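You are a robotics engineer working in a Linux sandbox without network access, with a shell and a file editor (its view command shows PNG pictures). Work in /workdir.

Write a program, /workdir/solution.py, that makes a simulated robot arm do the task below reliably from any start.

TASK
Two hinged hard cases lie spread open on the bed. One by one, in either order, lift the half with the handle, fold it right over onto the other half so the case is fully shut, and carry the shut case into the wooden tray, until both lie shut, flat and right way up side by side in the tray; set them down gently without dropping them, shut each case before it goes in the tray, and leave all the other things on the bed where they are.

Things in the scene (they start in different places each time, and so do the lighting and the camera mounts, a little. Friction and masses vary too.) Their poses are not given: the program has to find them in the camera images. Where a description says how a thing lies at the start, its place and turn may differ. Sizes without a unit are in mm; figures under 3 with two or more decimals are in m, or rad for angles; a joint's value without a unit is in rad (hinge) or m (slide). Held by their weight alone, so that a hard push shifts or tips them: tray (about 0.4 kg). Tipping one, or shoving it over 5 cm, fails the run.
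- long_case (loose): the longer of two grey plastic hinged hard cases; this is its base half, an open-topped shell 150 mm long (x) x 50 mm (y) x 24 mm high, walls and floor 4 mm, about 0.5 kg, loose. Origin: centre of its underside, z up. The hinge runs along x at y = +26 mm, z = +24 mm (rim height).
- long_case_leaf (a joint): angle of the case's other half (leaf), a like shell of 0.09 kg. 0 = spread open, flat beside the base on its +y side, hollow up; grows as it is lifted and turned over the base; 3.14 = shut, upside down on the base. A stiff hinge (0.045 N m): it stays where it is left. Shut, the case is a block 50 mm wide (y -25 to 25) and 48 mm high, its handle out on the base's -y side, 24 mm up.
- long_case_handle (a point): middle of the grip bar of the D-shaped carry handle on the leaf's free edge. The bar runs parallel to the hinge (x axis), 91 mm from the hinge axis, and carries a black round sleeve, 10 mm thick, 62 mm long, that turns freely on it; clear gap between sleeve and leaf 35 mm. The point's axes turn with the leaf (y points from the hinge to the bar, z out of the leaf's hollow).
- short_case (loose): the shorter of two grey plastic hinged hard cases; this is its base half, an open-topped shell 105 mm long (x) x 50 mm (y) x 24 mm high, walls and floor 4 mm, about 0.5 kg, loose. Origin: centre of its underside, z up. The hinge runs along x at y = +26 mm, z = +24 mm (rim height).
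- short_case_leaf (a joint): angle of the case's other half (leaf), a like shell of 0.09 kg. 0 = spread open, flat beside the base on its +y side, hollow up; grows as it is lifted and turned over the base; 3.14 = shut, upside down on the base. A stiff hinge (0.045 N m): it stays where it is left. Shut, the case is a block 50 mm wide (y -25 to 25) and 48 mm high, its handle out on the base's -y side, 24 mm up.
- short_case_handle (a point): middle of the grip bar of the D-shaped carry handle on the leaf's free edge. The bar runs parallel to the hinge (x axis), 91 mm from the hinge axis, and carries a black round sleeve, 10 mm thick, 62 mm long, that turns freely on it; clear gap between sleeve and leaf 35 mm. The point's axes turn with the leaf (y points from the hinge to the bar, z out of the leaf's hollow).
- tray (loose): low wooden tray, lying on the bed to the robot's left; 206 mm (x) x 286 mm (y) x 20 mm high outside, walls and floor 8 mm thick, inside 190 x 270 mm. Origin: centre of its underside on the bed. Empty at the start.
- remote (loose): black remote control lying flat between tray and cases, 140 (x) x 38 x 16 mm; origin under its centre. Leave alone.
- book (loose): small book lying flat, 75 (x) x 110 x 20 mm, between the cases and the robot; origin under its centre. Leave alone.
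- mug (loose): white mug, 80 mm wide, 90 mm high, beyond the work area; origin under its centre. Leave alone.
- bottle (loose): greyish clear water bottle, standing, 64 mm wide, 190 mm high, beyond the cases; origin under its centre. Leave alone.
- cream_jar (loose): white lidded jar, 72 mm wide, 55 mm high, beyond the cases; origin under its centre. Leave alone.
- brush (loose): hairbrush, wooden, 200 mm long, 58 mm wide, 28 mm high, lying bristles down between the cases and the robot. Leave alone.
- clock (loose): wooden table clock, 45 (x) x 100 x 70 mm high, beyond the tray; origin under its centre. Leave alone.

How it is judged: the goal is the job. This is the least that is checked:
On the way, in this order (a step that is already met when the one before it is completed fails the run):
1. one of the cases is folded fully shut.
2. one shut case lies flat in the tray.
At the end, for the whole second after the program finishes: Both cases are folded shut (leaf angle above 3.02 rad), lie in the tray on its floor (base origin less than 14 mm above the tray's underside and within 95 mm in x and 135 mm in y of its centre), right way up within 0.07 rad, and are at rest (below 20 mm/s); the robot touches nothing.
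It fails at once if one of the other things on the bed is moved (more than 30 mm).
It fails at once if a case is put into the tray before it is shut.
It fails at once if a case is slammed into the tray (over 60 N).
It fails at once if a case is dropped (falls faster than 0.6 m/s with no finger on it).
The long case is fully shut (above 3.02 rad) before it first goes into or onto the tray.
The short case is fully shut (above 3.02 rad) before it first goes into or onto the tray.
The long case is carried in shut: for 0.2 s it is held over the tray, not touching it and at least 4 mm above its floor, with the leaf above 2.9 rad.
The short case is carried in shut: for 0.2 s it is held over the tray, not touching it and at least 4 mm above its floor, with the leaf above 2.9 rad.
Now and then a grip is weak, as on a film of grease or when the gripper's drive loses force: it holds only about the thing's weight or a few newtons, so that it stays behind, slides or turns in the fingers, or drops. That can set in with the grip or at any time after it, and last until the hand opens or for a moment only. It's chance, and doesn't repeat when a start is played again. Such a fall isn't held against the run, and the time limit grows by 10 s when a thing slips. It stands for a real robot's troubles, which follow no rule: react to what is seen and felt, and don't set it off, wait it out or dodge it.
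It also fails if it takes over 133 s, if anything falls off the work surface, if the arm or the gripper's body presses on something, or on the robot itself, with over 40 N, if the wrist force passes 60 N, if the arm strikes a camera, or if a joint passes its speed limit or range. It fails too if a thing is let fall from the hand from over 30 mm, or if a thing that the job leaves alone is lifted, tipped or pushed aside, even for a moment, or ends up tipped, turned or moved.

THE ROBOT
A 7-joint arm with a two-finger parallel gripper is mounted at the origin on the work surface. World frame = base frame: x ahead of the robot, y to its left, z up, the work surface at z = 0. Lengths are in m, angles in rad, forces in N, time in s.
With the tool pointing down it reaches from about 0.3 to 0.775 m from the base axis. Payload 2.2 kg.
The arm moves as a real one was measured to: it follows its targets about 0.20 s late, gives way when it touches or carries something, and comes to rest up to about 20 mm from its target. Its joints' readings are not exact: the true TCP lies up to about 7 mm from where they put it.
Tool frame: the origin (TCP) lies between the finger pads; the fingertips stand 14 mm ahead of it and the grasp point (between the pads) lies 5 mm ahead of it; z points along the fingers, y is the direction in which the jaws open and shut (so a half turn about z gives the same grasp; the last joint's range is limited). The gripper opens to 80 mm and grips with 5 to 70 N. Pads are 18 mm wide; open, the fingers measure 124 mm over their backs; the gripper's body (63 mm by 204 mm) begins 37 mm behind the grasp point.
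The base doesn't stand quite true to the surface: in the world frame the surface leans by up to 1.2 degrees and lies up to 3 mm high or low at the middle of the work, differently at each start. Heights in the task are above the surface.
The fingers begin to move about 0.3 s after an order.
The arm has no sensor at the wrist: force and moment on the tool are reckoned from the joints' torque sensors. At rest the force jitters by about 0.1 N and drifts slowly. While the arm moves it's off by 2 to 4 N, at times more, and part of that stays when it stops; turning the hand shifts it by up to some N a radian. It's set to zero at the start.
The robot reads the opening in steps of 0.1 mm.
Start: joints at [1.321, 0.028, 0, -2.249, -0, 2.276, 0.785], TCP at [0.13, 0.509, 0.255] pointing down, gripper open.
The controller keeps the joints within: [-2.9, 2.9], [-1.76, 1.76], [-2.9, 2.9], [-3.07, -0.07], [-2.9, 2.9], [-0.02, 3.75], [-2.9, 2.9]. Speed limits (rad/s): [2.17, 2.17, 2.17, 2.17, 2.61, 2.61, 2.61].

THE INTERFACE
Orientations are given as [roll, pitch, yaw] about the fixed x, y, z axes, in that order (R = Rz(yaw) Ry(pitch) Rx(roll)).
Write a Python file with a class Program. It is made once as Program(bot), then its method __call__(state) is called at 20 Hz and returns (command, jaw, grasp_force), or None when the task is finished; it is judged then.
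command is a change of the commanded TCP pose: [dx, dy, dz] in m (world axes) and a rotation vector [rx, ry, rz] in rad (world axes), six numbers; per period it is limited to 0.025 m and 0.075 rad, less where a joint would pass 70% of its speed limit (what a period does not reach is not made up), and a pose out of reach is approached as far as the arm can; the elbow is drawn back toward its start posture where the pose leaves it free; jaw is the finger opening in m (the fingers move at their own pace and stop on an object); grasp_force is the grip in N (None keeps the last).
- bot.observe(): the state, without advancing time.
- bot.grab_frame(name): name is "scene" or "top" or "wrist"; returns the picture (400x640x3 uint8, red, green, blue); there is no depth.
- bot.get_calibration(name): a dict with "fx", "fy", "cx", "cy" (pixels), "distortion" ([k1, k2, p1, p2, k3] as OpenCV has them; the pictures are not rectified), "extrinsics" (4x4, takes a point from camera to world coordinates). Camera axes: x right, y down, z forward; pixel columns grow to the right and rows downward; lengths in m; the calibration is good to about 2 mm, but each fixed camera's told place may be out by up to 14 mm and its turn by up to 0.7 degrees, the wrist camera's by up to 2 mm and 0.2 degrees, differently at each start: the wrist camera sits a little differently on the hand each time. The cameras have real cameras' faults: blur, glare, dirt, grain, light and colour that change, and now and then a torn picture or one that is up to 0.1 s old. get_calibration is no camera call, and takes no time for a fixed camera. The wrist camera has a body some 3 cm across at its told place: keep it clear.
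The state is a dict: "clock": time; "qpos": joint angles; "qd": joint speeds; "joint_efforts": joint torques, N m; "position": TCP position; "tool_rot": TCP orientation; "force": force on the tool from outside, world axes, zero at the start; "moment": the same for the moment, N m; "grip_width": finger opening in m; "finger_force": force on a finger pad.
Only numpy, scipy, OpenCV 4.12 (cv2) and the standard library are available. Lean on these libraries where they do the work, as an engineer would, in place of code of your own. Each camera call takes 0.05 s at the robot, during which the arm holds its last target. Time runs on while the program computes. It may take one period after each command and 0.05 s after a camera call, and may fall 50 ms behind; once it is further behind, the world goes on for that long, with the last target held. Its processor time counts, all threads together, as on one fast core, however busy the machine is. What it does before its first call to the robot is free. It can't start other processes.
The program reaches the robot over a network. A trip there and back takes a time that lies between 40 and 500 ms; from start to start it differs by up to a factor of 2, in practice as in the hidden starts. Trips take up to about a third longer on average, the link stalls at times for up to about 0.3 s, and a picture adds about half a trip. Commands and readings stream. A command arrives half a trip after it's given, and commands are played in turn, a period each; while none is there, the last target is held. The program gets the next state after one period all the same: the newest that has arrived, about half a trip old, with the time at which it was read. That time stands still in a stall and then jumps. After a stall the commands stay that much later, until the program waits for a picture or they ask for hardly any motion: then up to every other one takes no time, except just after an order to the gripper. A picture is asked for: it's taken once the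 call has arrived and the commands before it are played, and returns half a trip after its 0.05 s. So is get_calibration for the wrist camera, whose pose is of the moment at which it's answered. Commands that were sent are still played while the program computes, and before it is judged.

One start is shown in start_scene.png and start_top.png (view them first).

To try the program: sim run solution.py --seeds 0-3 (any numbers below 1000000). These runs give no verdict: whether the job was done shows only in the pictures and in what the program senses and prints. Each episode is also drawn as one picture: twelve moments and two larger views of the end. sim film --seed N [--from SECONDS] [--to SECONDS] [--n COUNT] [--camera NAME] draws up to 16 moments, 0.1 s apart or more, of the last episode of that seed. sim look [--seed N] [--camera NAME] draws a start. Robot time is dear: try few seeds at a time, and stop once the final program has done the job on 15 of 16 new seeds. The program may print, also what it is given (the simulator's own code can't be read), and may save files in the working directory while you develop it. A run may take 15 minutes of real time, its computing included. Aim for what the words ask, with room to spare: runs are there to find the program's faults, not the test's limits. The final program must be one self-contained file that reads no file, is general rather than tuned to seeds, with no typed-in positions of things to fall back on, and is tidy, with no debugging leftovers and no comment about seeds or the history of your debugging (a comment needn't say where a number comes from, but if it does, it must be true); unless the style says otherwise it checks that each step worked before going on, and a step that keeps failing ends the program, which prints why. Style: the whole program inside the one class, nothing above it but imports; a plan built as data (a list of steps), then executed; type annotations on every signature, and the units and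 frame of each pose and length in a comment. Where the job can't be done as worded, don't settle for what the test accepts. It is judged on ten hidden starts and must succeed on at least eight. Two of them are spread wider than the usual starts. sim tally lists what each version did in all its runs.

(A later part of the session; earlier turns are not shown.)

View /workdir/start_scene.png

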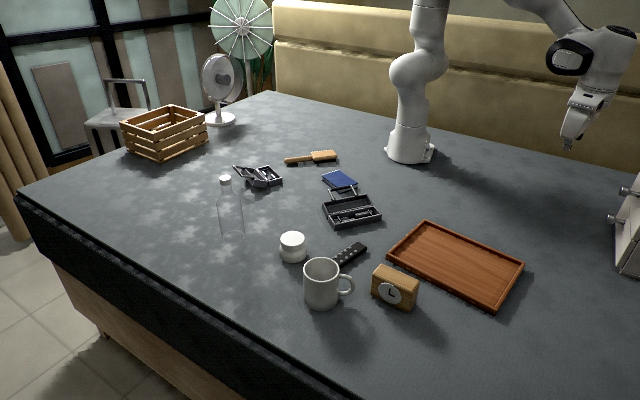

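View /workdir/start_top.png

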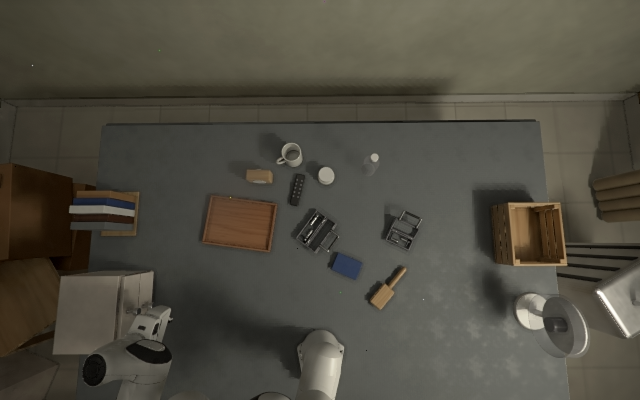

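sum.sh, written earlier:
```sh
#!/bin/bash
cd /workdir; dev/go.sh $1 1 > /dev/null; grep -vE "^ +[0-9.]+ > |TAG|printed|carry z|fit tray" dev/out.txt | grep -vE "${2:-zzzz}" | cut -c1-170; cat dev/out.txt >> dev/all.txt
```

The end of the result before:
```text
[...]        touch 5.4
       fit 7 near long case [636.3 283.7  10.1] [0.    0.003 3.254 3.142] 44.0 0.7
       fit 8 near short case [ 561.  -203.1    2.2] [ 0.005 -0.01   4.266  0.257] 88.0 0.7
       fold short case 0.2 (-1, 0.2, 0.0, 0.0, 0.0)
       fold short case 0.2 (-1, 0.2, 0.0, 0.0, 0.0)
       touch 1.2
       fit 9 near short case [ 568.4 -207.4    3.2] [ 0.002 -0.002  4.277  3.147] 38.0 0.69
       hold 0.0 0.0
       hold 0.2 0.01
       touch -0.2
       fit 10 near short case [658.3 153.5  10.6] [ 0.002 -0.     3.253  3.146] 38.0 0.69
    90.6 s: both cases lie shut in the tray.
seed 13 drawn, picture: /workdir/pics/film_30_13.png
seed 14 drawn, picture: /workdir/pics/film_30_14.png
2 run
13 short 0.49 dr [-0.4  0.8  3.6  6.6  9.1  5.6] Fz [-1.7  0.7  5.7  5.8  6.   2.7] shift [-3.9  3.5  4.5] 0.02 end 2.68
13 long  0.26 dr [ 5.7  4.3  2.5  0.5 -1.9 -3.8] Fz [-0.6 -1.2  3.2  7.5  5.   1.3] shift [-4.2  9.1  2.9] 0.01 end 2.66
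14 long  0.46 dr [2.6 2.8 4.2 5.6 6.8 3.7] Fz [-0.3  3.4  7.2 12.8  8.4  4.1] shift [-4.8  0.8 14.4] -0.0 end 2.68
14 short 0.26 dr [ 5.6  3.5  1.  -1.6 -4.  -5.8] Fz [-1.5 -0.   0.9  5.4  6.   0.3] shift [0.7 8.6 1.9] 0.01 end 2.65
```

```bash
cd /workdir && cat > /tmp/e.py <<'EOF'
import sys
sys.path.insert(0,'dev')
from ed import F
f=F('solution.py')
f.rep('''        carried_in: bool''','''        pressed: bool = False  # its leaf has been felt to rest on the base; pictures alone can't tell that
        carried_in: bool''')
f.rep('''        if case.pose[6] > self.SHUT_ANGLE:
            return
        half_turns = round''','''        if case.pressed and case.pose[6] > self.SHUT_ANGLE:
            return
        half_turns = round''')
f.rep('''        case.pose[6], case.loose = np.pi, False
''','''        case.pose[6], case.loose, case.pressed = np.pi, False, True
''')
f.rep('''higher and lower."""
        case.loose = True
''','''higher and lower."""
        case.loose, case.pressed = True, False
''')
f.rep('''        poses = np.vstack([self._varied(pose, (-0.06, 0, 0.06), np.arange(0, 2.95, 0.06)) for pose in (likely, last)])
        guesses = self._scan(view, field, case, poses, 0.016, 0.002, 5)
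        guesses += self._guess_open_case(view, field, case, last[:3])
        return self._likelier(self._likelier(flat, tilted), self._best_fit(view, field, case, guesses, self.NEW_SPREAD))
''','''        return self._likelier(self._likelier(flat, tilted), opened)
''')
f.rep('''        slopes = np.arange(-0.3, 0.31, 0.1)
''','''        poses = np.vstack([self._varied(pose, (-0.06, 0, 0.06), np.arange(0, 2.95, 0.06)) for pose in (likely, last)])
        guesses = self._scan(view, field, case, poses, 0.016, 0.002, 5)
        guesses += self._guess_open_case(view, field, case, last[:3])
        opened = self._best_fit(view, field, case, guesses, self.NEW_SPREAD)
        if not case.pressed:  # ajar, it would look just like shut and tilted
            return self._likelier(opened, flat)

        slopes = np.arange(-0.3, 0.31, 0.1)
''')
f.rep('''self.CASE_GRIP''','''self.CASE_GRIP''') if 0 else 0
f.rep("ARCH = 0.006","ARCH = 0.009")
f.rep("(2.2 - angles) / 0.5","(2.35 - angles) / 0.55")
f.rep("JAM_FORCE = 15.0","JAM_FORCE = 18.0")
f.save()
EOF
python3 /tmp/e.py; grep -n "_fit_loose" -A28 solution.py | sed -n 1,32p; grep -n "def _press_shut" -A22 solution.py
```

```text
420:    def _fit_loose(self, view: View, case: Body, half: float) -> Fit:
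421-        """Fits a case that got away, up to half (m) each way from its last known pose: shut and flat, shut and
422-        tilted, or open to any angle."""
423-        field, last = self._sharp_edges(view), case.pose * [1, 1, 1, 0, 0, 1, 1]
424-        poses = self._varied(last, np.arange(-0.5, 0.51, 0.04), [np.pi])
425-        guesses = self._scan(view, field, case, poses, half, 0.002, 5)
426-        flat = self._best_fit(view, field, case, guesses, self.SHUT_SPREAD * [1, 1, 2, 1, 1, 1, 1])
427-        likely = np.array([*flat.pose[:2], *last[2:5], *flat.pose[5:]]) if flat.strength > self.CHANCE else last
428-
429-        poses = np.vstack([self._varied(pose, (-0.06, 0, 0.06), np.arange(0, 2.95, 0.06)) for pose in (likely, last)])
430-        guesses = self._scan(view, field, case, poses, 0.016, 0.002, 5)
431-        guesses += self._guess_open_case(view, field, case, last[:3])
432-        opened = self._best_fit(view, field, case, guesses, self.NEW_SPREAD)
433-        if not case.pressed:  # ajar, it would look just like shut and tilted
434-            return self._likelier(opened, flat)
435-
436-        slopes = np.arange(-0.3, 0.31, 0.1)
437-        poses = [likely + [0, 0, (abs(pitch) * case.size[0] + abs(roll) * case.size[1]) / 2, roll, pitch, 0, 0]
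438-                 for roll, pitch in itertools.product(2 * slopes, slopes)]
439-        poses = np.vstack([self._varied(pose, (-0.04, 0, 0.04), [np.pi], (0, 0.012)) for pose in poses])
440-        guesses = self._scan(view, field, case, poses, 0.02, 0.002, 5)
441-        tilted = self._best_fit(view, field, case, guesses, self.TILTED_SPREAD)
442-
443-        return self._likelier(self._likelier(flat, tilted), opened)
444-
445-    def _slide_in_hand(self, view: View, case: Body, half_turns: int) -> tuple[float, float]:
446-        """How far a carried case has slid down between the pads (m) and turned between them (rad)."""
447-        field, hand = self._sharp_edges(view), self._hand()
448-        hand_turn = Rotation.from_euler("xyz", hand[[4, 5, 3]])
--
972:            fit = self._fit_loose(view, case, half)
973-            if fit.strength > self.GOOD_FIT + 0.05:
1031:    def _press_shut(self, index: int) -> Action:
1032-        """Follows the leaf's back down with closed fingertips until the leaf rests on the base."""
1033-        case = self.cases[index]
1034-        if case.pressed and case.pose[6] > self.SHUT_ANGLE:
1035-            return
1036-        half_turns = round((self.goal[3] - case.pose[5]) / np.pi)
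1037-        angles = np.linspace(case.pose[6] - 0.25, np.pi, 8)
1038-        arc = [self._hand_pressing(case.pose, half_turns, angle) for angle in angles]
1039-        start = arc[0] + [0, 0, 0.01, 0, 0, 0]
1040-        self.jaw = 0.0
1041-        self.goal, self.trim = self.goal + self.trim, np.zeros(6)
1042-        yield from self._move([np.array([*start[:2], max(start[2], self.goal[2] - 0.01), *start[3:]]), start], 0.2)
1043-        case.loose = True
1044-        yield from self._lower_onto(arc, 0.05)
1045-        above = self._hand()[2] - arc[-1][2]
1046-        if above > 0.01:
1047-            raise self.Setback(f"the leaf stops {1000 * above:.0f} mm short")
1048-        case.pose[2] += above
1049-        case.pose[6], case.loose, case.pressed = np.pi, False, True
1050-        yield from self._move([arc[-1] + [0, 0, 0.02, 0, 0, 0]], 0.2)
1051-        self.jaw = self.JAW_CASE
1052-
1053-    def _check_shut(self, index: int) -> Action:
```

```bash
cd /workdir && cat > /tmp/e.py <<'EOF'
import sys
sys.path.insert(0,'dev')
from ed import F
f=F('solution.py')
f.rep('''self.TILTED_SPREAD)

        return self._likelier(self''','''self.TILTED_SPREAD)
        return self._likelier(self''')
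f.rep('''        for angles in ([np.pi], [2.9, 2.75, 2.6]):  # shut, or ajar
''','''        shut, ajar = [np.pi], [2.9, 2.75, 2.6]
        for angles in (shut, ajar) if case.pressed else (ajar, shut):
''')
f.save()
EOF
python3 /tmp/e.py; dev/sum.sh 14-17 "fold (long|short) case 0\.[0-3]"; python3 dev/fold.py 14 15 16 17
```

```text
seed 14: ran (90.68 s, 3.52 s of it while the program computed)
  peaks (forces smoothed over 0.04 s; joint_speed as a share of its limit): {'wrist_N': 15.05, 'joint_speed': 0.58}
       fit 0 new tray [642.7 235.8   2.9] [-0.009 -0.009  0.116  0.   ] 60.0 0.89
       fit 1 new long case [418.9 -80.9  -0.3] [-0.001 -0.002  3.597  0.448] 97.0 0.63
       fit 2 new short case [438.9 -71.    0.2] [-0.001 -0.002  3.598  0.451] 58.0 0.51
       fit 3 new short case [ 559.4 -203.5    1. ] [ 0.    -0.006  4.262  0.229] 83.0 0.65
       fold short case 4.19 (-1, 0.2, 0.0, 0.0, 0.036)
       fit 4 near long case [418.9 -78.7  -2.1] [ 0.008 -0.002  3.602  0.464] 84.0 0.66
       touch 0.9
       fit 5 near long case [426.9 -80.8   1.7] [ 0.004 -0.     3.603  3.149] 46.0 0.72
       hold 1.9 0.05
       hold 1.8 0.05
       touch 3.7
       fit 6 near long case [641.6 284.2  10.1] [0.002 0.003 3.257 3.145] 43.0 0.69
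       fit 7 near short case [ 560.9 -203.1    2.1] [ 0.005 -0.01   4.266  0.259] 88.0 0.71
       touch 1.0
       fit 8 near short case [ 569.8 -207.9    3.1] [ 0.002 -0.002  4.277  3.146] 37.0 0.68
       hold -0.0 0.0
       hold 0.1 0.01
       touch -0.2
       fit 9 near short case [658.5 153.5  10.4] [ 0.002 -0.     3.25   3.147] 35.0 0.66
    89.1 s: both cases lie shut in the tray.
seed 15: ran (95.86 s, 3.27 s of it while the program computed)
  peaks (forces smoothed over 0.04 s; joint_speed as a share of its limit): {'wrist_N': 12.75, 'joint_speed': 0.43}
       fit 0 new tray [503.7 392.2   8.7] [ 0.01  -0.006 -0.207  0.   ] 62.0 0.91
       fit 1 new long case [597.7 -84.6  -0.7] [ 0.002 -0.001  2.013  0.474] 77.0 0.53
       fit 2 new short case [598.5 -85.7   0.3] [ 0.001 -0.     2.011  0.53 ] 45.0 0.44
       fit 3 new short case [ 418.4 -384.7   -4.1] [-0.001  0.001  6.076 -0.029] 78.0 0.62
       fold short case 0.6 (-2, 0.2, 0.0, 0.015, 0.0)
       fit 4 near long case [600.8 -84.3   0.2] [-0.002  0.002  2.019  0.55 ] 81.0 0.65
       touch -1.3
       fit 5 near long case [606.  -84.2   1.6] [0.    0.001 2.009 3.141] 37.0 0.62
       hold 2.2 0.02
       hold 0.6 0.0
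       touch 0.6
       fit 6 near long case [516.4 443.8  17.7] [-0.     0.003  2.944  3.141] 45.0 0.71
       fit 7 near short case [ 420.8 -381.1   -2.9] [-0.    -0.     6.075  0.013] 94.0 0.74
       touch -3.5
       fit 8 near short case [ 419.9 -385.1   -4.5] [-0.001  0.001  6.071  3.138] 39.0 0.71
       hold -0.1 0.0
       hold 2.0 0.04
       touch -2.2
       fit 9 near short case [499.1 339.9  15.5] [ 0.    -0.003  6.072  3.143] 44.0 0.77
    94.2 s: both cases lie shut in the tray.
seed 16: ran (91.52 s, 3.16 s of it while the program computed)
  peaks (forces smoothed over 0.04 s; joint_speed as a share of its limit): {'wrist_N': 12.88, 'joint_speed': 0.35}
       fit 0 new tray [477.2 321.1   5.3] [-0.006 -0.004 -0.086  0.   ] 62.0 0.9
       fit 1 new long case [ 518.3 -200.8    5.4] [0.003 0.    2.249 0.204] 79.0 0.54
       fit 2 new short case [ 514.8 -197.9   -0. ] [0.003 0.    2.256 0.281] 44.0 0.44
       fit 3 new short case [547.3  37.4   0.8] [ 0.    -0.001  3.111  0.497] 74.0 0.6
       fit 4 near short case [547.8  40.1   1.9] [0.006 0.001 3.121 0.587] 68.0 0.65
       touch 2.0
       fit 5 near short case [548.8  39.5   5.2] [ 0.002 -0.     3.117  3.145] 31.0 0.6
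       hold 2.1 0.07
       hold 2.0 0.06
       touch -3.2
       fit 6 near short case [486.7 370.2  11.1] [ 0.001 -0.     3.076  3.145] 38.0 0.7
       fit 7 near long case [ 520.3 -198.3    5.2] [0.004 0.008 2.273 0.424] 79.0 0.63
       touch 0.0
       fit 8 near long case [ 520.4 -199.6    8.1] [0.002 0.    2.283 3.144] 35.0 0.59
       hold -0.4 0.01
       hold 3.2 0.05
       touch -3.9
       fit 9 near long case [474.8 239.9  13.9] [0.002 0.002 3.052 3.147] 47.0 0.73
    89.9 s: both cases lie shut in the tray.
seed 17: ran (85.6 s, 3.27 s of it while the program computed)
  peaks (forces smoothed over 0.04 s; joint_speed as a share of its limit): {'wrist_N': 12.67, 'joint_speed': 0.41}
       fit 0 new tray [458.9 217.1   9.8] [ 0.006 -0.006 -0.078  0.   ] 60.0 0.88
       fit 1 new long case [ 552.4 -163.3    2.5] [ 0.001 -0.001  0.654  0.577] 89.0 0.61
       fit 2 new short case [ 570.2 -149.8    2.2] [0.    0.    0.653 0.57 ] 49.0 0.47
       fit 3 new short case [ 584.6 -393.6   -0.6] [0.001 0.001 0.53  0.494] 71.0 0.58
       fit 4 near long case [ 551.4 -160.5    5.2] [-0.002 -0.008  0.658  0.584] 76.0 0.64
       touch -3.5
       fit 5 near long case [ 556.3 -166.     3.2] [-0.001 -0.002  0.665  3.139] 41.0 0.66
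       hold 0.1 0.0
       hold -2.0 0.08
       touch 1.2
       fit 6 near long case [473.5 293.   19.3] [ 0.001 -0.003 -0.077  3.143] 49.0 0.75
       fit 7 near short case [ 585.  -391.7    1.3] [-0.002  0.     0.531  0.487] 58.0 0.58
       touch -2.8
       fit 8 near short case [ 588.9 -397.1   -0.1] [-0.002 -0.003  0.528  3.137] 34.0 0.65
       hold 1.7 0.02
       hold 0.1 0.03
       touch -1.8
       fit 9 near short case [450.5 131.3  17.4] [0.001 0.    3.078 3.143] 39.0 0.71
    84.0 s: both cases lie shut in the tray.
seed 14 drawn, picture: /workdir/pics/film_34_14.png
seed 15 drawn, picture: /workdir/pics/film_34_15.png
seed 16 drawn, picture: /workdir/pics/film_34_16.png
seed 17 drawn, picture: /workdir/pics/film_34_17.png
4 run
14 long  0.46 dr [3.7 4.1 4.8 5.2 5.5 3. ] Fz [-1.6 -0.7  3.3  8.7  6.8  3. ] shift [-6.2  5.5  2.9] 0.0 end 2.68
14 short 0.26 dr [ 6.8  4.1  1.  -2.2 -5.2 -7.3] Fz [-2.8 -1.7 -0.7  3.8  5.2  0.2] shift [ 0.5 10.   1.6] 0.01 end 2.65
15 long  0.55 dr [-2.7  0.6  7.   3.4  1.1  1.8] Fz [-1.5 -2.5 -1.4 -0.5  2.   2.1] shift [-2.2 -4.8  1.8] -0.01 end 2.71
15 short 0.01 dr [-2.9 -2.2  1.4  3.7  3.5  5.6] Fz [-3.1 -1.7 -3.1 -1.8  1.8  3.1] shift [-0.1 -4.1 -0.9] -0.0 end 2.69
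16 short 0.59 dr [-1.3  0.   1.9  4.3  6.9  7.7] Fz [-2.3 -1.6 -0.3 -0.1  2.7  1.3] shift [-1.   0.5  3.8] -0.0 end 2.69
16 long  0.42 dr [-0.9  0.5  3.3  3.4  4.5  4.6] Fz [-3.2 -2.9 -3.4 -1.1  1.7  1.4] shift [-1.1  0.7  2.7] 0.01 end 2.69
17 long  0.58 dr [-3.3 -1.5  5.   3.4  1.6  3.3] Fz [-3.6 -5.2 -3.8 -3.4 -0.9 -1.6] shift [ 0.5 -7.4 -0.7] 0.01 end 2.72
17 short 0.49 dr [-4.   3.8  7.2  4.5  1.4  3. ] Fz [-2.5 -3.7 -2.5 -2.1 -0.1  1.6] shift [ 0.5 -6.6 -0.5] -0.0 end 2.72
```

```bash
cd /workdir && cat > /tmp/e.py <<'EOF'
import sys
sys.path.insert(0,'dev')
from ed import F
f=F('solution.py')
f.rep('''    GOOD_FIT = 0.38  # least mean edge strength of a fit that is believed
''','''    GOOD_FIT, SURE_FIT = 0.35, 0.43  # least mean edge strength of a fit near a known pose, and of one after a search
''')
f.rep("self.GOOD_FIT + 0.08","self.SURE_FIT")
f.rep("self.GOOD_FIT + 0.05","self.SURE_FIT")
f.rep("np.arange(-0.25, 0.26, 0.05), (-0.002","np.arange(-0.35, 0.36, 0.05), (-0.002")
f.save()
EOF
python3 /tmp/e.py; sim run solution.py --seeds 100-103
```

```text
seed 100: ran (94.64 s, 3.29 s of it while the program computed)
  peaks (forces smoothed over 0.04 s; joint_speed as a share of its limit): {'wrist_N': 15.81, 'joint_speed': 0.37}
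  printed:
    93.0 s: both cases lie shut in the tray.
seed 101: ran (87.75 s, 3.22 s of it while the program computed)
  peaks (forces smoothed over 0.04 s; joint_speed as a share of its limit): {'wrist_N': 15.71, 'joint_speed': 0.48}
  printed:
    86.2 s: both cases lie shut in the tray.
seed 102: ran (90.95 s, 3.83 s of it while the program computed)
  peaks (forces smoothed over 0.04 s; joint_speed as a share of its limit): {'wrist_N': 13.33, 'joint_speed': 0.44}
  printed:
    89.3 s: both cases lie shut in the tray.
seed 103: ran (88.67 s, 3.42 s of it while the program computed)
  peaks (forces smoothed over 0.04 s; joint_speed as a share of its limit): {'wrist_N': 15.87, 'joint_speed': 0.41}
  printed:
    87.1 s: both cases lie shut in the tray.
seed 100 drawn, picture: /workdir/pics/film_38_100.png
seed 101 drawn, picture: /workdir/pics/film_38_101.png
seed 102 drawn, picture: /workdir/pics/film_38_102.png
seed 103 drawn, picture: /workdir/pics/film_38_103.png
4 run
```

View /workdir/pics/film_38_100.png

```bash
cd /workdir && sim run solution.py --seeds 104-107
```

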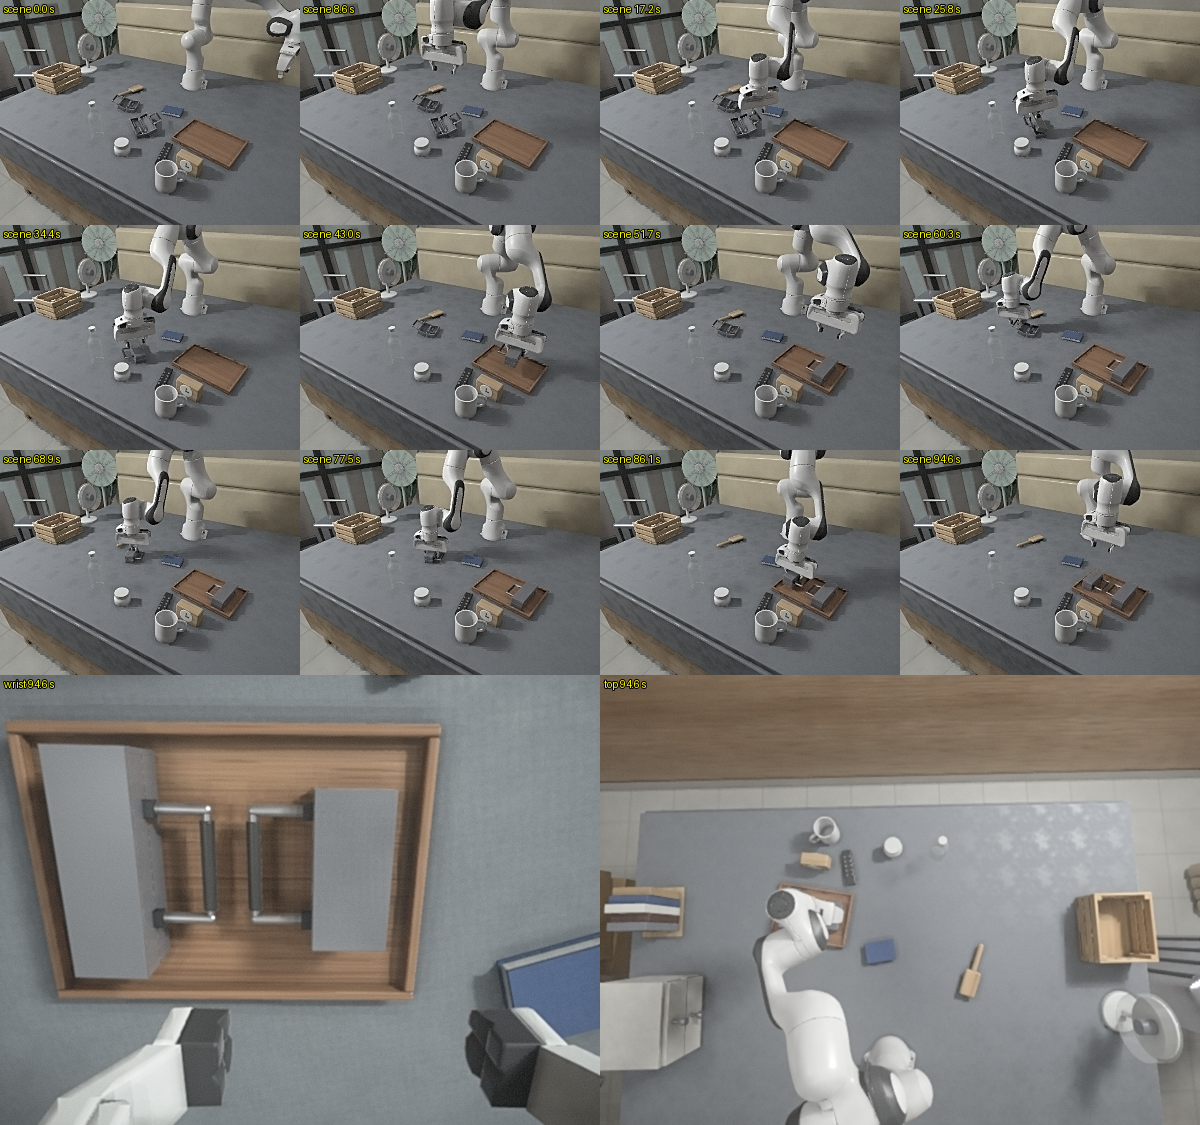

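```text
seed 104: ran (89.81 s, 3.36 s of it while the program computed)
  peaks (forces smoothed over 0.04 s; joint_speed as a share of its limit): {'wrist_N': 13.27, 'joint_speed': 0.38}
  printed:
    88.2 s: both cases lie shut in the tray.
seed 105: ran (90.93 s, 3.57 s of it while the program computed)
  peaks (forces smoothed over 0.04 s; joint_speed as a share of its limit): {'wrist_N': 10.95, 'joint_speed': 0.45}
  printed:
    89.3 s: both cases lie shut in the tray.
seed 106: ran (92.38 s, 3.64 s of it while the program computed)
  peaks (forces smoothed over 0.04 s; joint_speed as a share of its limit): {'wrist_N': 14.41, 'joint_speed': 0.38}
  printed:
    11.2 s, find the other case: there is none where the top picture is busiest
    90.7 s: both cases lie shut in the tray.
seed 107: ran (93.72 s, 3.7 s of it while the program computed)
  peaks (forces smoothed over 0.04 s; joint_speed as a share of its limit): {'wrist_N': 14.9, 'joint_speed': 0.43}
  printed:
    92.0 s: both cases lie shut in the tray.
seed 104 drawn, picture: /workdir/pics/film_42_104.png
seed 105 drawn, picture: /workdir/pics/film_42_105.png
seed 106 drawn, picture: /workdir/pics/film_42_106.png
seed 107 drawn, picture: /workdir/pics/film_42_107.png
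4 run
```

```bash
cd /workdir && cat > dev/mont.py <<'EOF'
import cv2,sys,glob,numpy as np,os
rows=[]
for s in sys.argv[1:]:
    f=max(glob.glob(f'pics/film_*_{s}.png'),key=os.path.getmtime); im=cv2.imread(f)
    a=im[0:225,0:300]; b=im[450:675,900:1200]
    ga,gb=[cv2.cvtColor(x,cv2.COLOR_BGR2GRAY).astype(np.float32) for x in (a,b)]
    gb*=np.median(ga)/np.median(gb)
    o=np.clip(np.dstack([gb,gb,ga])*1.3,0,255).astype(np.uint8)[60:225,50:290]
    o=cv2.resize(o,(524,360),interpolation=cv2.INTER_CUBIC); w=cv2.resize(im[675:,0:600],(480,360))
    t=np.hstack([o,w]); cv2.putText(t,s,(5,25),0,.8,(0,255,255),2); rows.append(t)
rows+=[rows[0]*0]*(len(rows)%2)
cv2.imwrite('m.png',np.vstack([np.hstack(rows[i:i+2]) for i in range(0,len(rows),2)]))
EOF
python3 dev/mont.py 100 101 102 103 104 105 106 107
```

View /workdir/m.png

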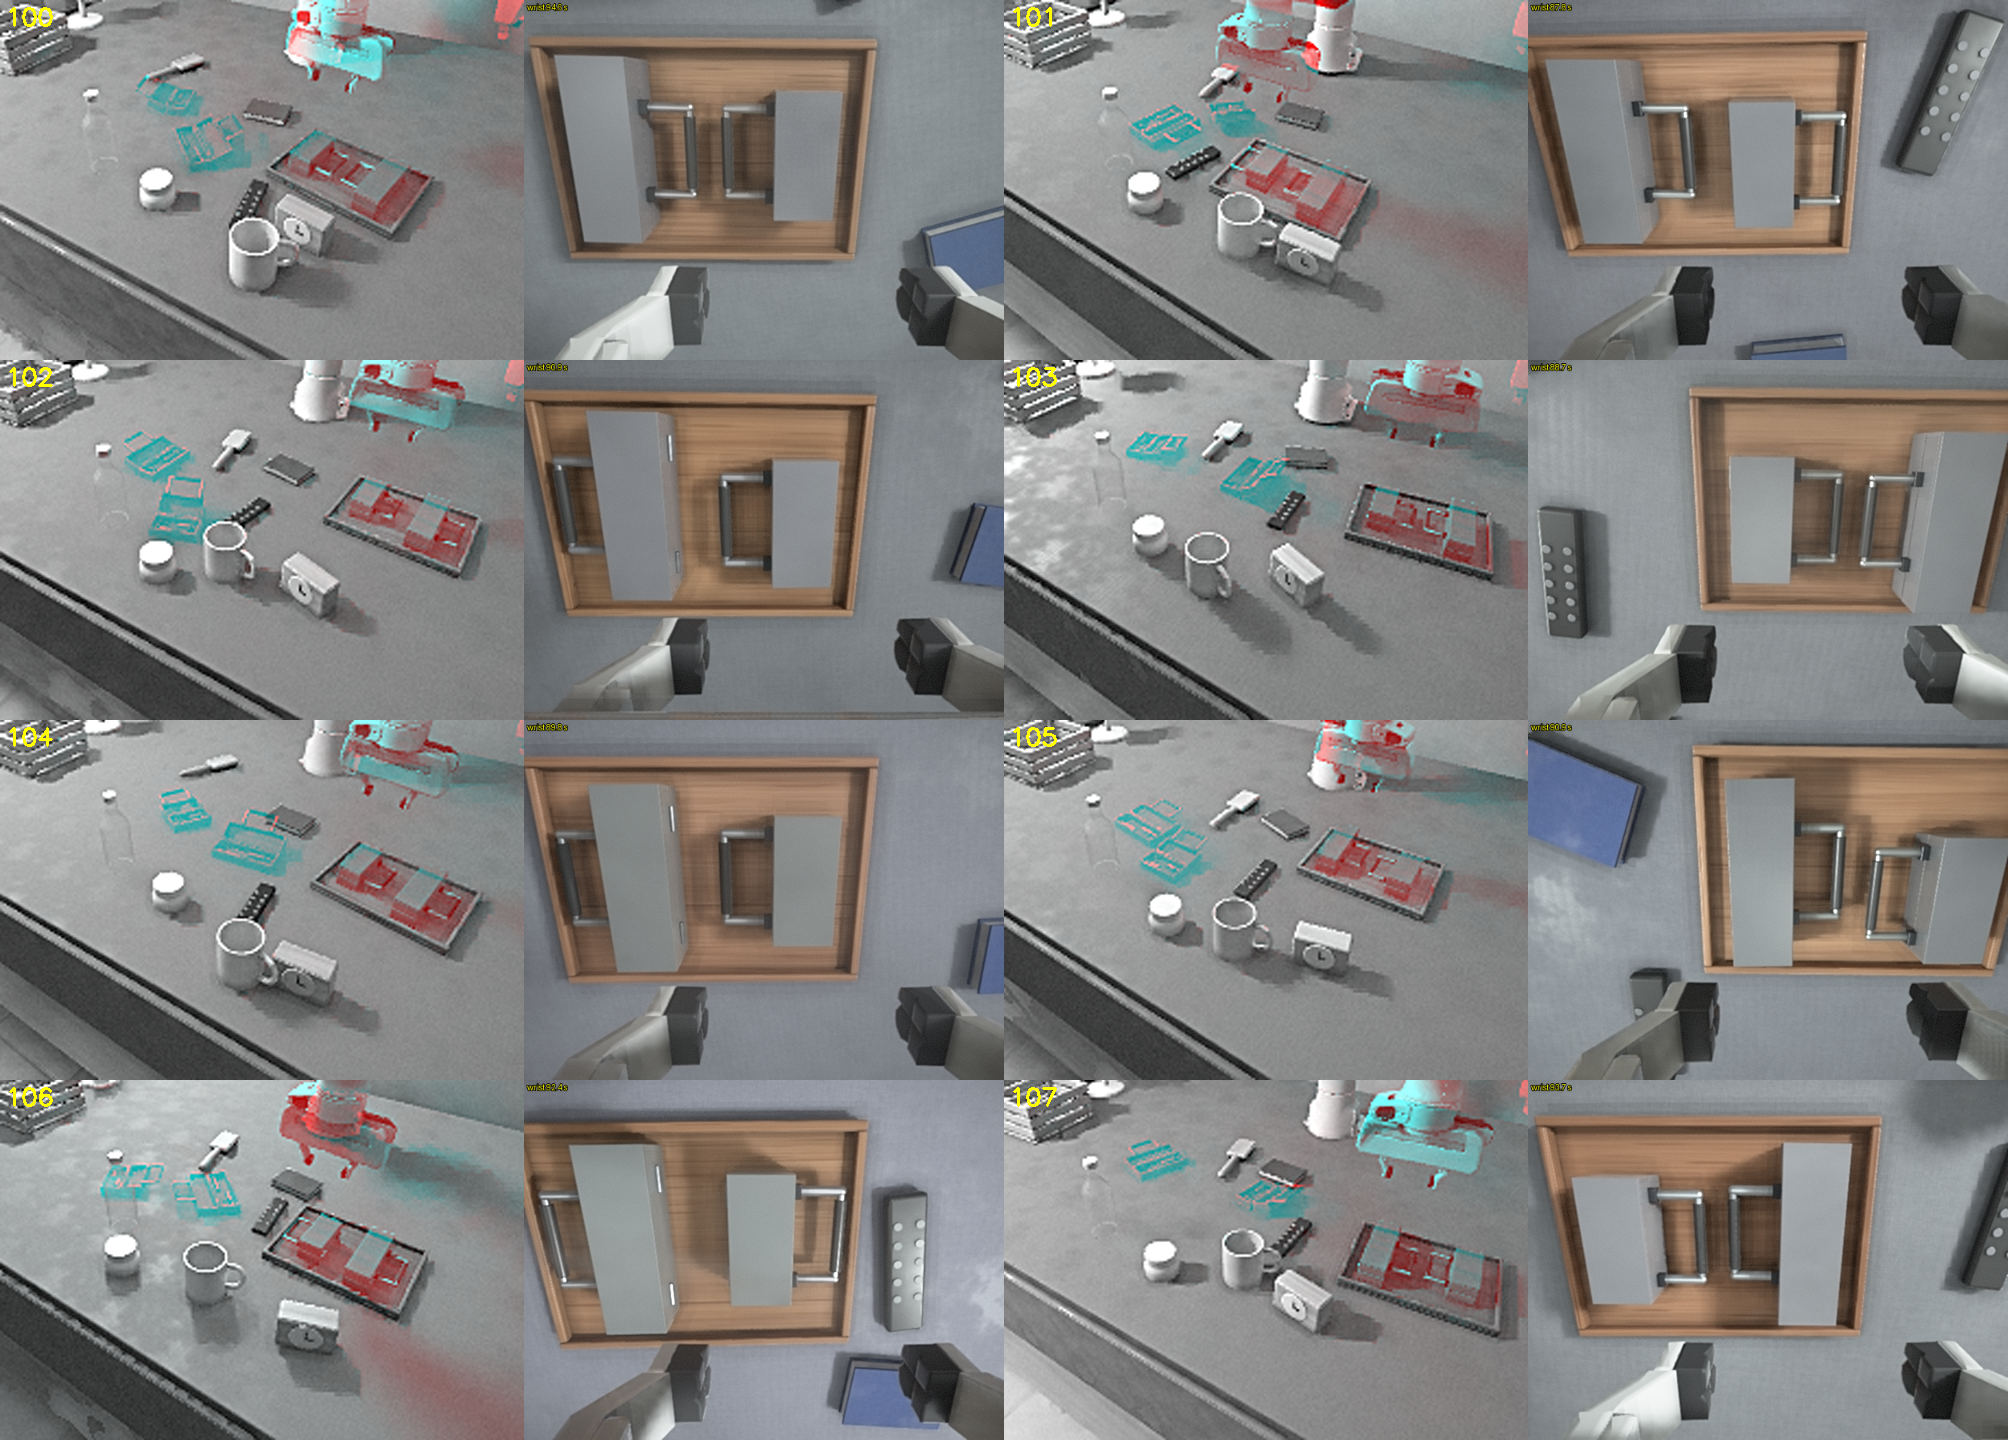

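```bash
cd /workdir && sim run solution.py --seeds 108-111
```

```text
seed 108: ran (90.52 s, 3.77 s of it while the program computed)
  peaks (forces smoothed over 0.04 s; joint_speed as a share of its limit): {'wrist_N': 15.47, 'joint_speed': 0.47}
  printed:
    88.9 s: both cases lie shut in the tray.
seed 109: ran (87.01 s, 4.18 s of it while the program computed)
  peaks (forces smoothed over 0.04 s; joint_speed as a share of its limit): {'wrist_N': 15.27, 'joint_speed': 0.34}
  printed:
    85.4 s: both cases lie shut in the tray.
seed 110: ran (86.62 s, 3.7 s of it while the program computed)
  peaks (forces smoothed over 0.04 s; joint_speed as a share of its limit): {'wrist_N': 11.66, 'joint_speed': 0.43}
  printed:
    85.0 s: both cases lie shut in the tray.
seed 111: ran (96.87 s, 3.69 s of it while the program computed)
  peaks (forces smoothed over 0.04 s; joint_speed as a share of its limit): {'wrist_N': 12.28, 'joint_speed': 0.47}
  printed:
    95.2 s: both cases lie shut in the tray.
seed 108 drawn, picture: /workdir/pics/film_46_108.png
seed 109 drawn, picture: /workdir/pics/film_46_109.png
seed 110 drawn, picture: /workdir/pics/film_46_110.png
seed 111 drawn, picture: /workdir/pics/film_46_111.png
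4 run
```

```bash
cd /workdir && sim run solution.py --seeds 112-115 && python3 dev/mont.py 108 109 110 111 112 113 114 115
```

View /workdir/m.png

```text
seed 112: ran (87.43 s, 4.08 s of it while the program computed)
  peaks (forces smoothed over 0.04 s; joint_speed as a share of its limit): {'wrist_N': 13.5, 'joint_speed': 0.4}
  printed:
    85.8 s: both cases lie shut in the tray.
seed 113: ran (90.21 s, 4.28 s of it while the program computed)
  peaks (forces smoothed over 0.04 s; joint_speed as a share of its limit): {'wrist_N': 12.94, 'joint_speed': 0.39}
  printed:
    88.6 s: both cases lie shut in the tray.
seed 114: ran (92.07 s, 4.44 s of it while the program computed)
  peaks (forces smoothed over 0.04 s; joint_speed as a share of its limit): {'wrist_N': 12.89, 'joint_speed': 0.41}
  printed:
    90.4 s: both cases lie shut in the tray.
seed 115: ran (103.28 s, 5.33 s of it while the program computed)
  peaks (forces smoothed over 0.04 s; joint_speed as a share of its limit): {'wrist_N': 18.43, 'joint_speed': 0.42}
  printed:
    22.9 s, fold the first case: the fingers closed to 0 mm, not 10 mm
    101.7 s: both cases lie shut in the tray.
seed 112 drawn, picture: /workdir/pics/film_50_112.png
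seed 113 drawn, picture: /workdir/pics/film_50_113.png
seed 114 drawn, picture: /workdir/pics/film_50_114.png
seed 115 drawn, picture: /workdir/pics/film_50_115.png
4 run
```

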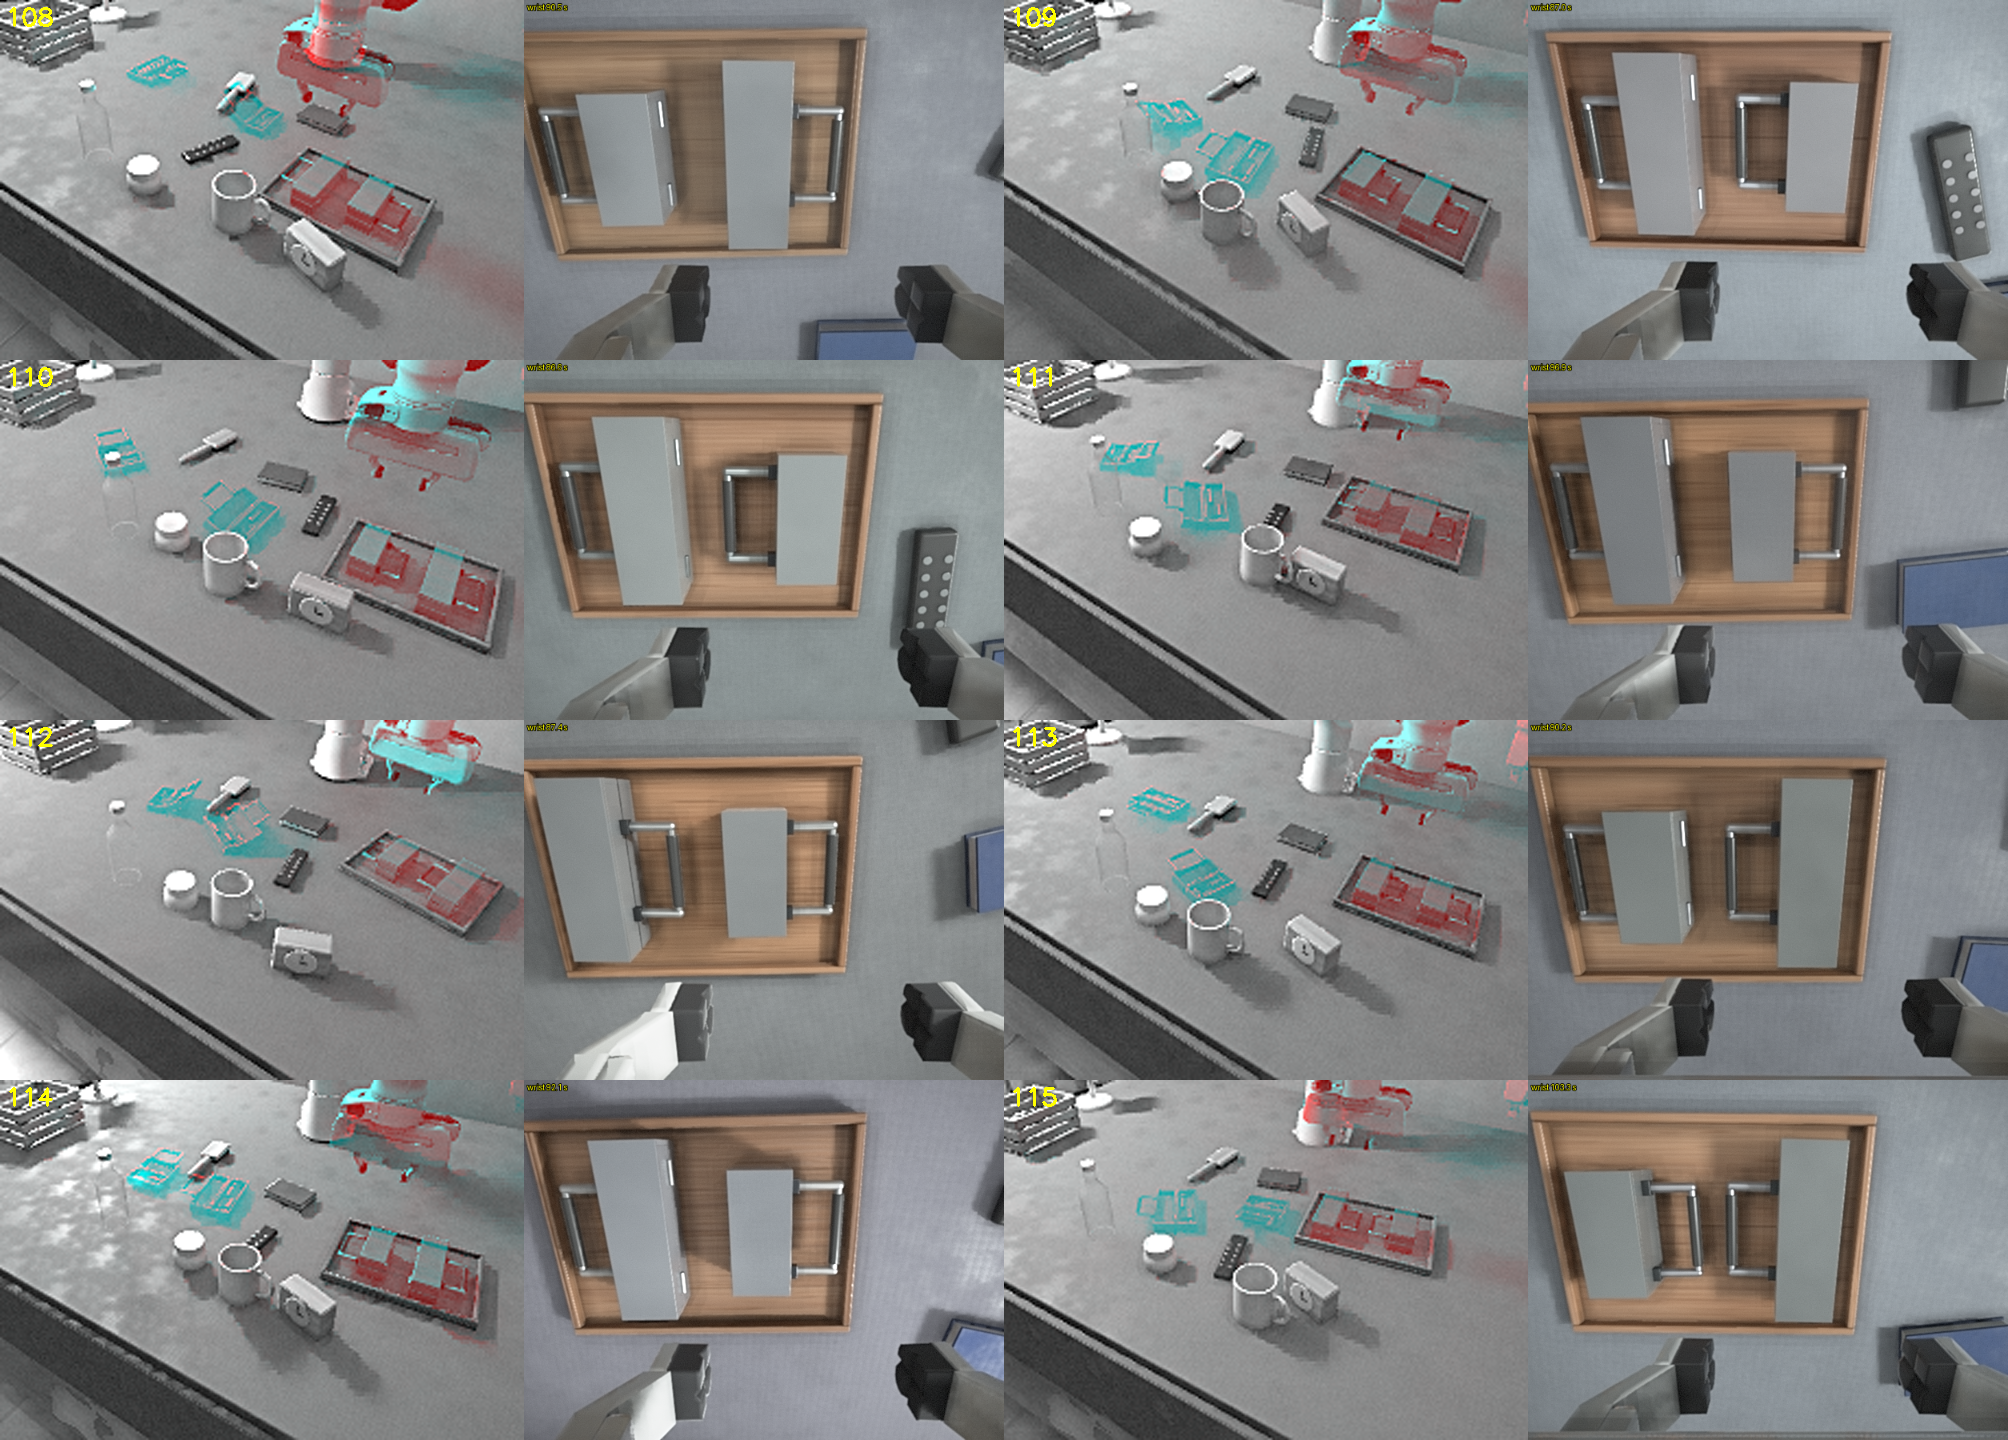

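```bash
cd /workdir && a=$(sim film --seed 108 --from 0 --to 90 --n 4 --camera top | awk '{print $2}'); b=$(sim film --seed 115 --from 14 --to 25 --n 12 --camera wrist | awk '{print $2}'); python3 -c "
import cv2,numpy as np
a=cv2.imread('$a');b=cv2.imread('$b');print(a.shape,b.shape)
x=a[:450,:600];y=a[450:900,600:]
g=[cv2.cvtColor(i,cv2.COLOR_BGR2GRAY) for i in (x,y)]
o=cv2.resize(np.dstack([g[1],g[1],g[0]])[130:355,200:500],(600,450),interpolation=cv2.INTER_CUBIC)
c=cv2.resize(cv2.imread('pics/film_50_112.png')[725:1025,0:400],(600,450),interpolation=cv2.INTER_CUBIC)
cv2.imwrite('m.png',np.vstack([np.hstack([o,c]),b]))"; sim tally | tail -25; grep -nE "seed|debug|TODO" solution.py; python3 -m pyflakes solution.py 2>&1 | head
```

View /workdir/m.png

```text
(900, 1200, 3) (675, 1200, 3)
versions 1-5: 12 runs
version 6, dev/dbg.py: 1 runs, on seeds 1; peak wrist force 16 N, highest fall 0 mm, largest shift of a thing to be left alone 0 mm
version 7, dev/dbg.py: 4 runs, on seeds 2-5; peak wrist force 14 N, highest fall 0 mm, largest shift of a thing to be left alone 0 mm
version 8, dev/dbg.py: 5 runs, on seeds 6-9,19; peak wrist force 17 N, highest fall 0 mm, largest shift of a thing to be left alone 0 mm
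version 9, dev/dbg.py: 1 runs, on seeds 10; peak wrist force 17 N, highest fall 101 mm, largest shift of a thing to be left alone 0 mm
version 10, dev/dbg.py: 1 runs, on seeds 12; peak wrist force 11 N, highest fall 0 mm, largest shift of a thing to be left alone 0 mm
version 11, dev/dbg.py: 1 runs, on seeds 10; peak wrist force 16 N, highest fall 38 mm, largest shift of a thing to be left alone 0 mm
version 12, dev/dbg.py: 1 runs, on seeds 13; peak wrist force 2 N, highest fall 0 mm, largest shift of a thing to be left alone 0 mm
version 13, dev/dbg.py: 1 runs, on seeds 14; peak wrist force 21 N, highest fall 28 mm, largest shift of a thing to be left alone 6 mm
version 14, dev/dbg.py: 1 runs, on seeds 13; peak wrist force 36 N, highest fall 0 mm, largest shift of a thing to be left alone 6 mm
version 15, dev/dbg.py: 2 runs, on seeds 13-14; peak wrist force 14 N, highest fall 0 mm, largest shift of a thing to be left alone 0 mm
version 16, dev/dbg.py: 4 runs, on seeds 14-17; peak wrist force 15 N, highest fall 1 mm, largest shift of a thing to be left alone 0 mm
version 17, solution.py as it stands: 16 runs, on seeds 100-115; peak wrist force 18 N, highest fall 0 mm, largest shift of a thing to be left alone 0 mm
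```

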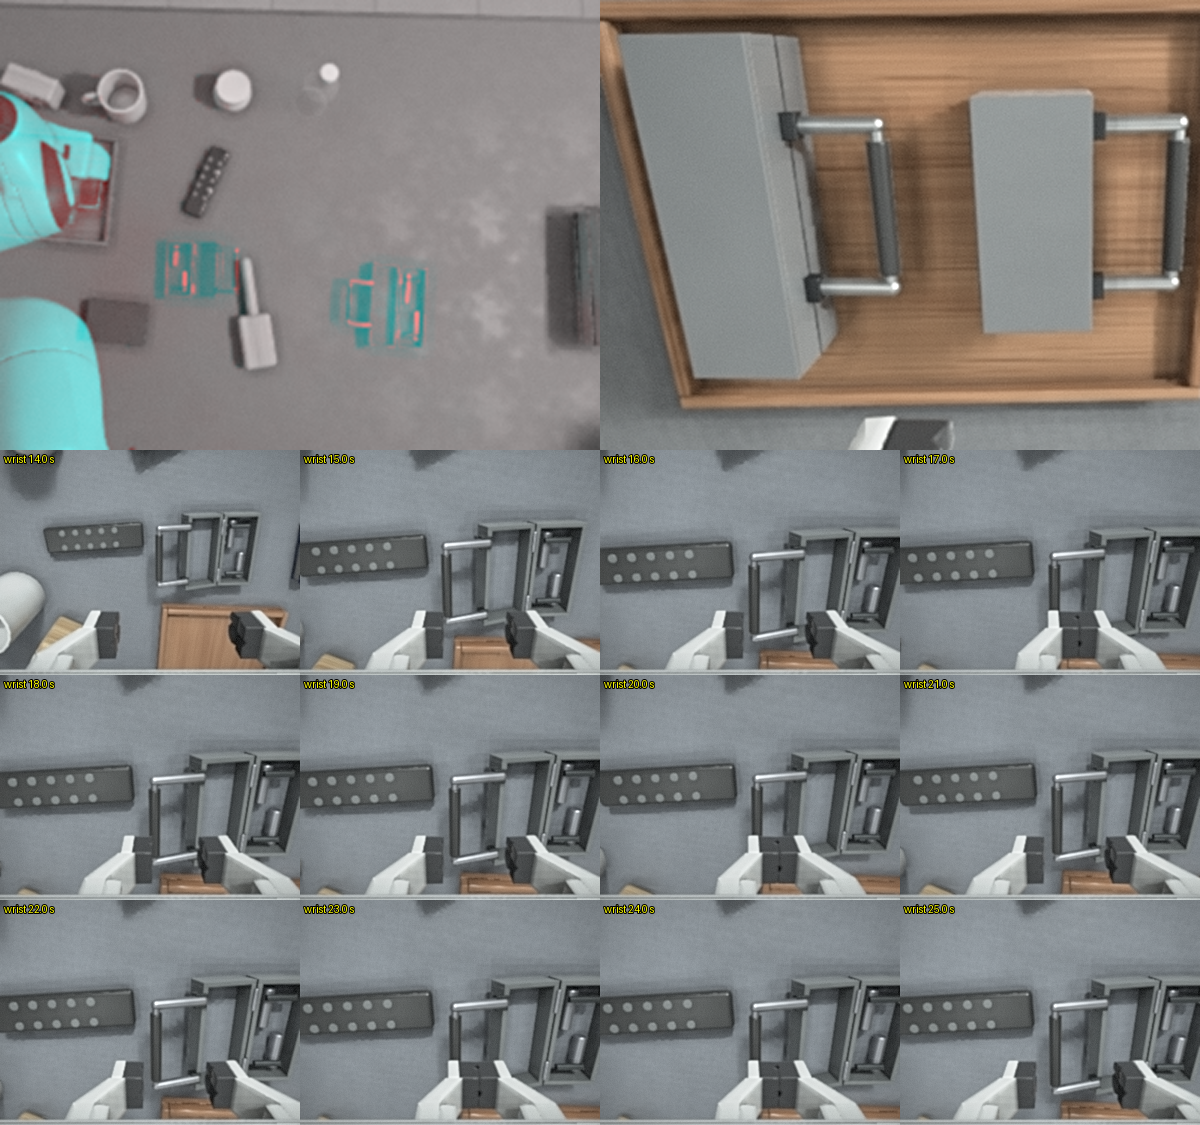

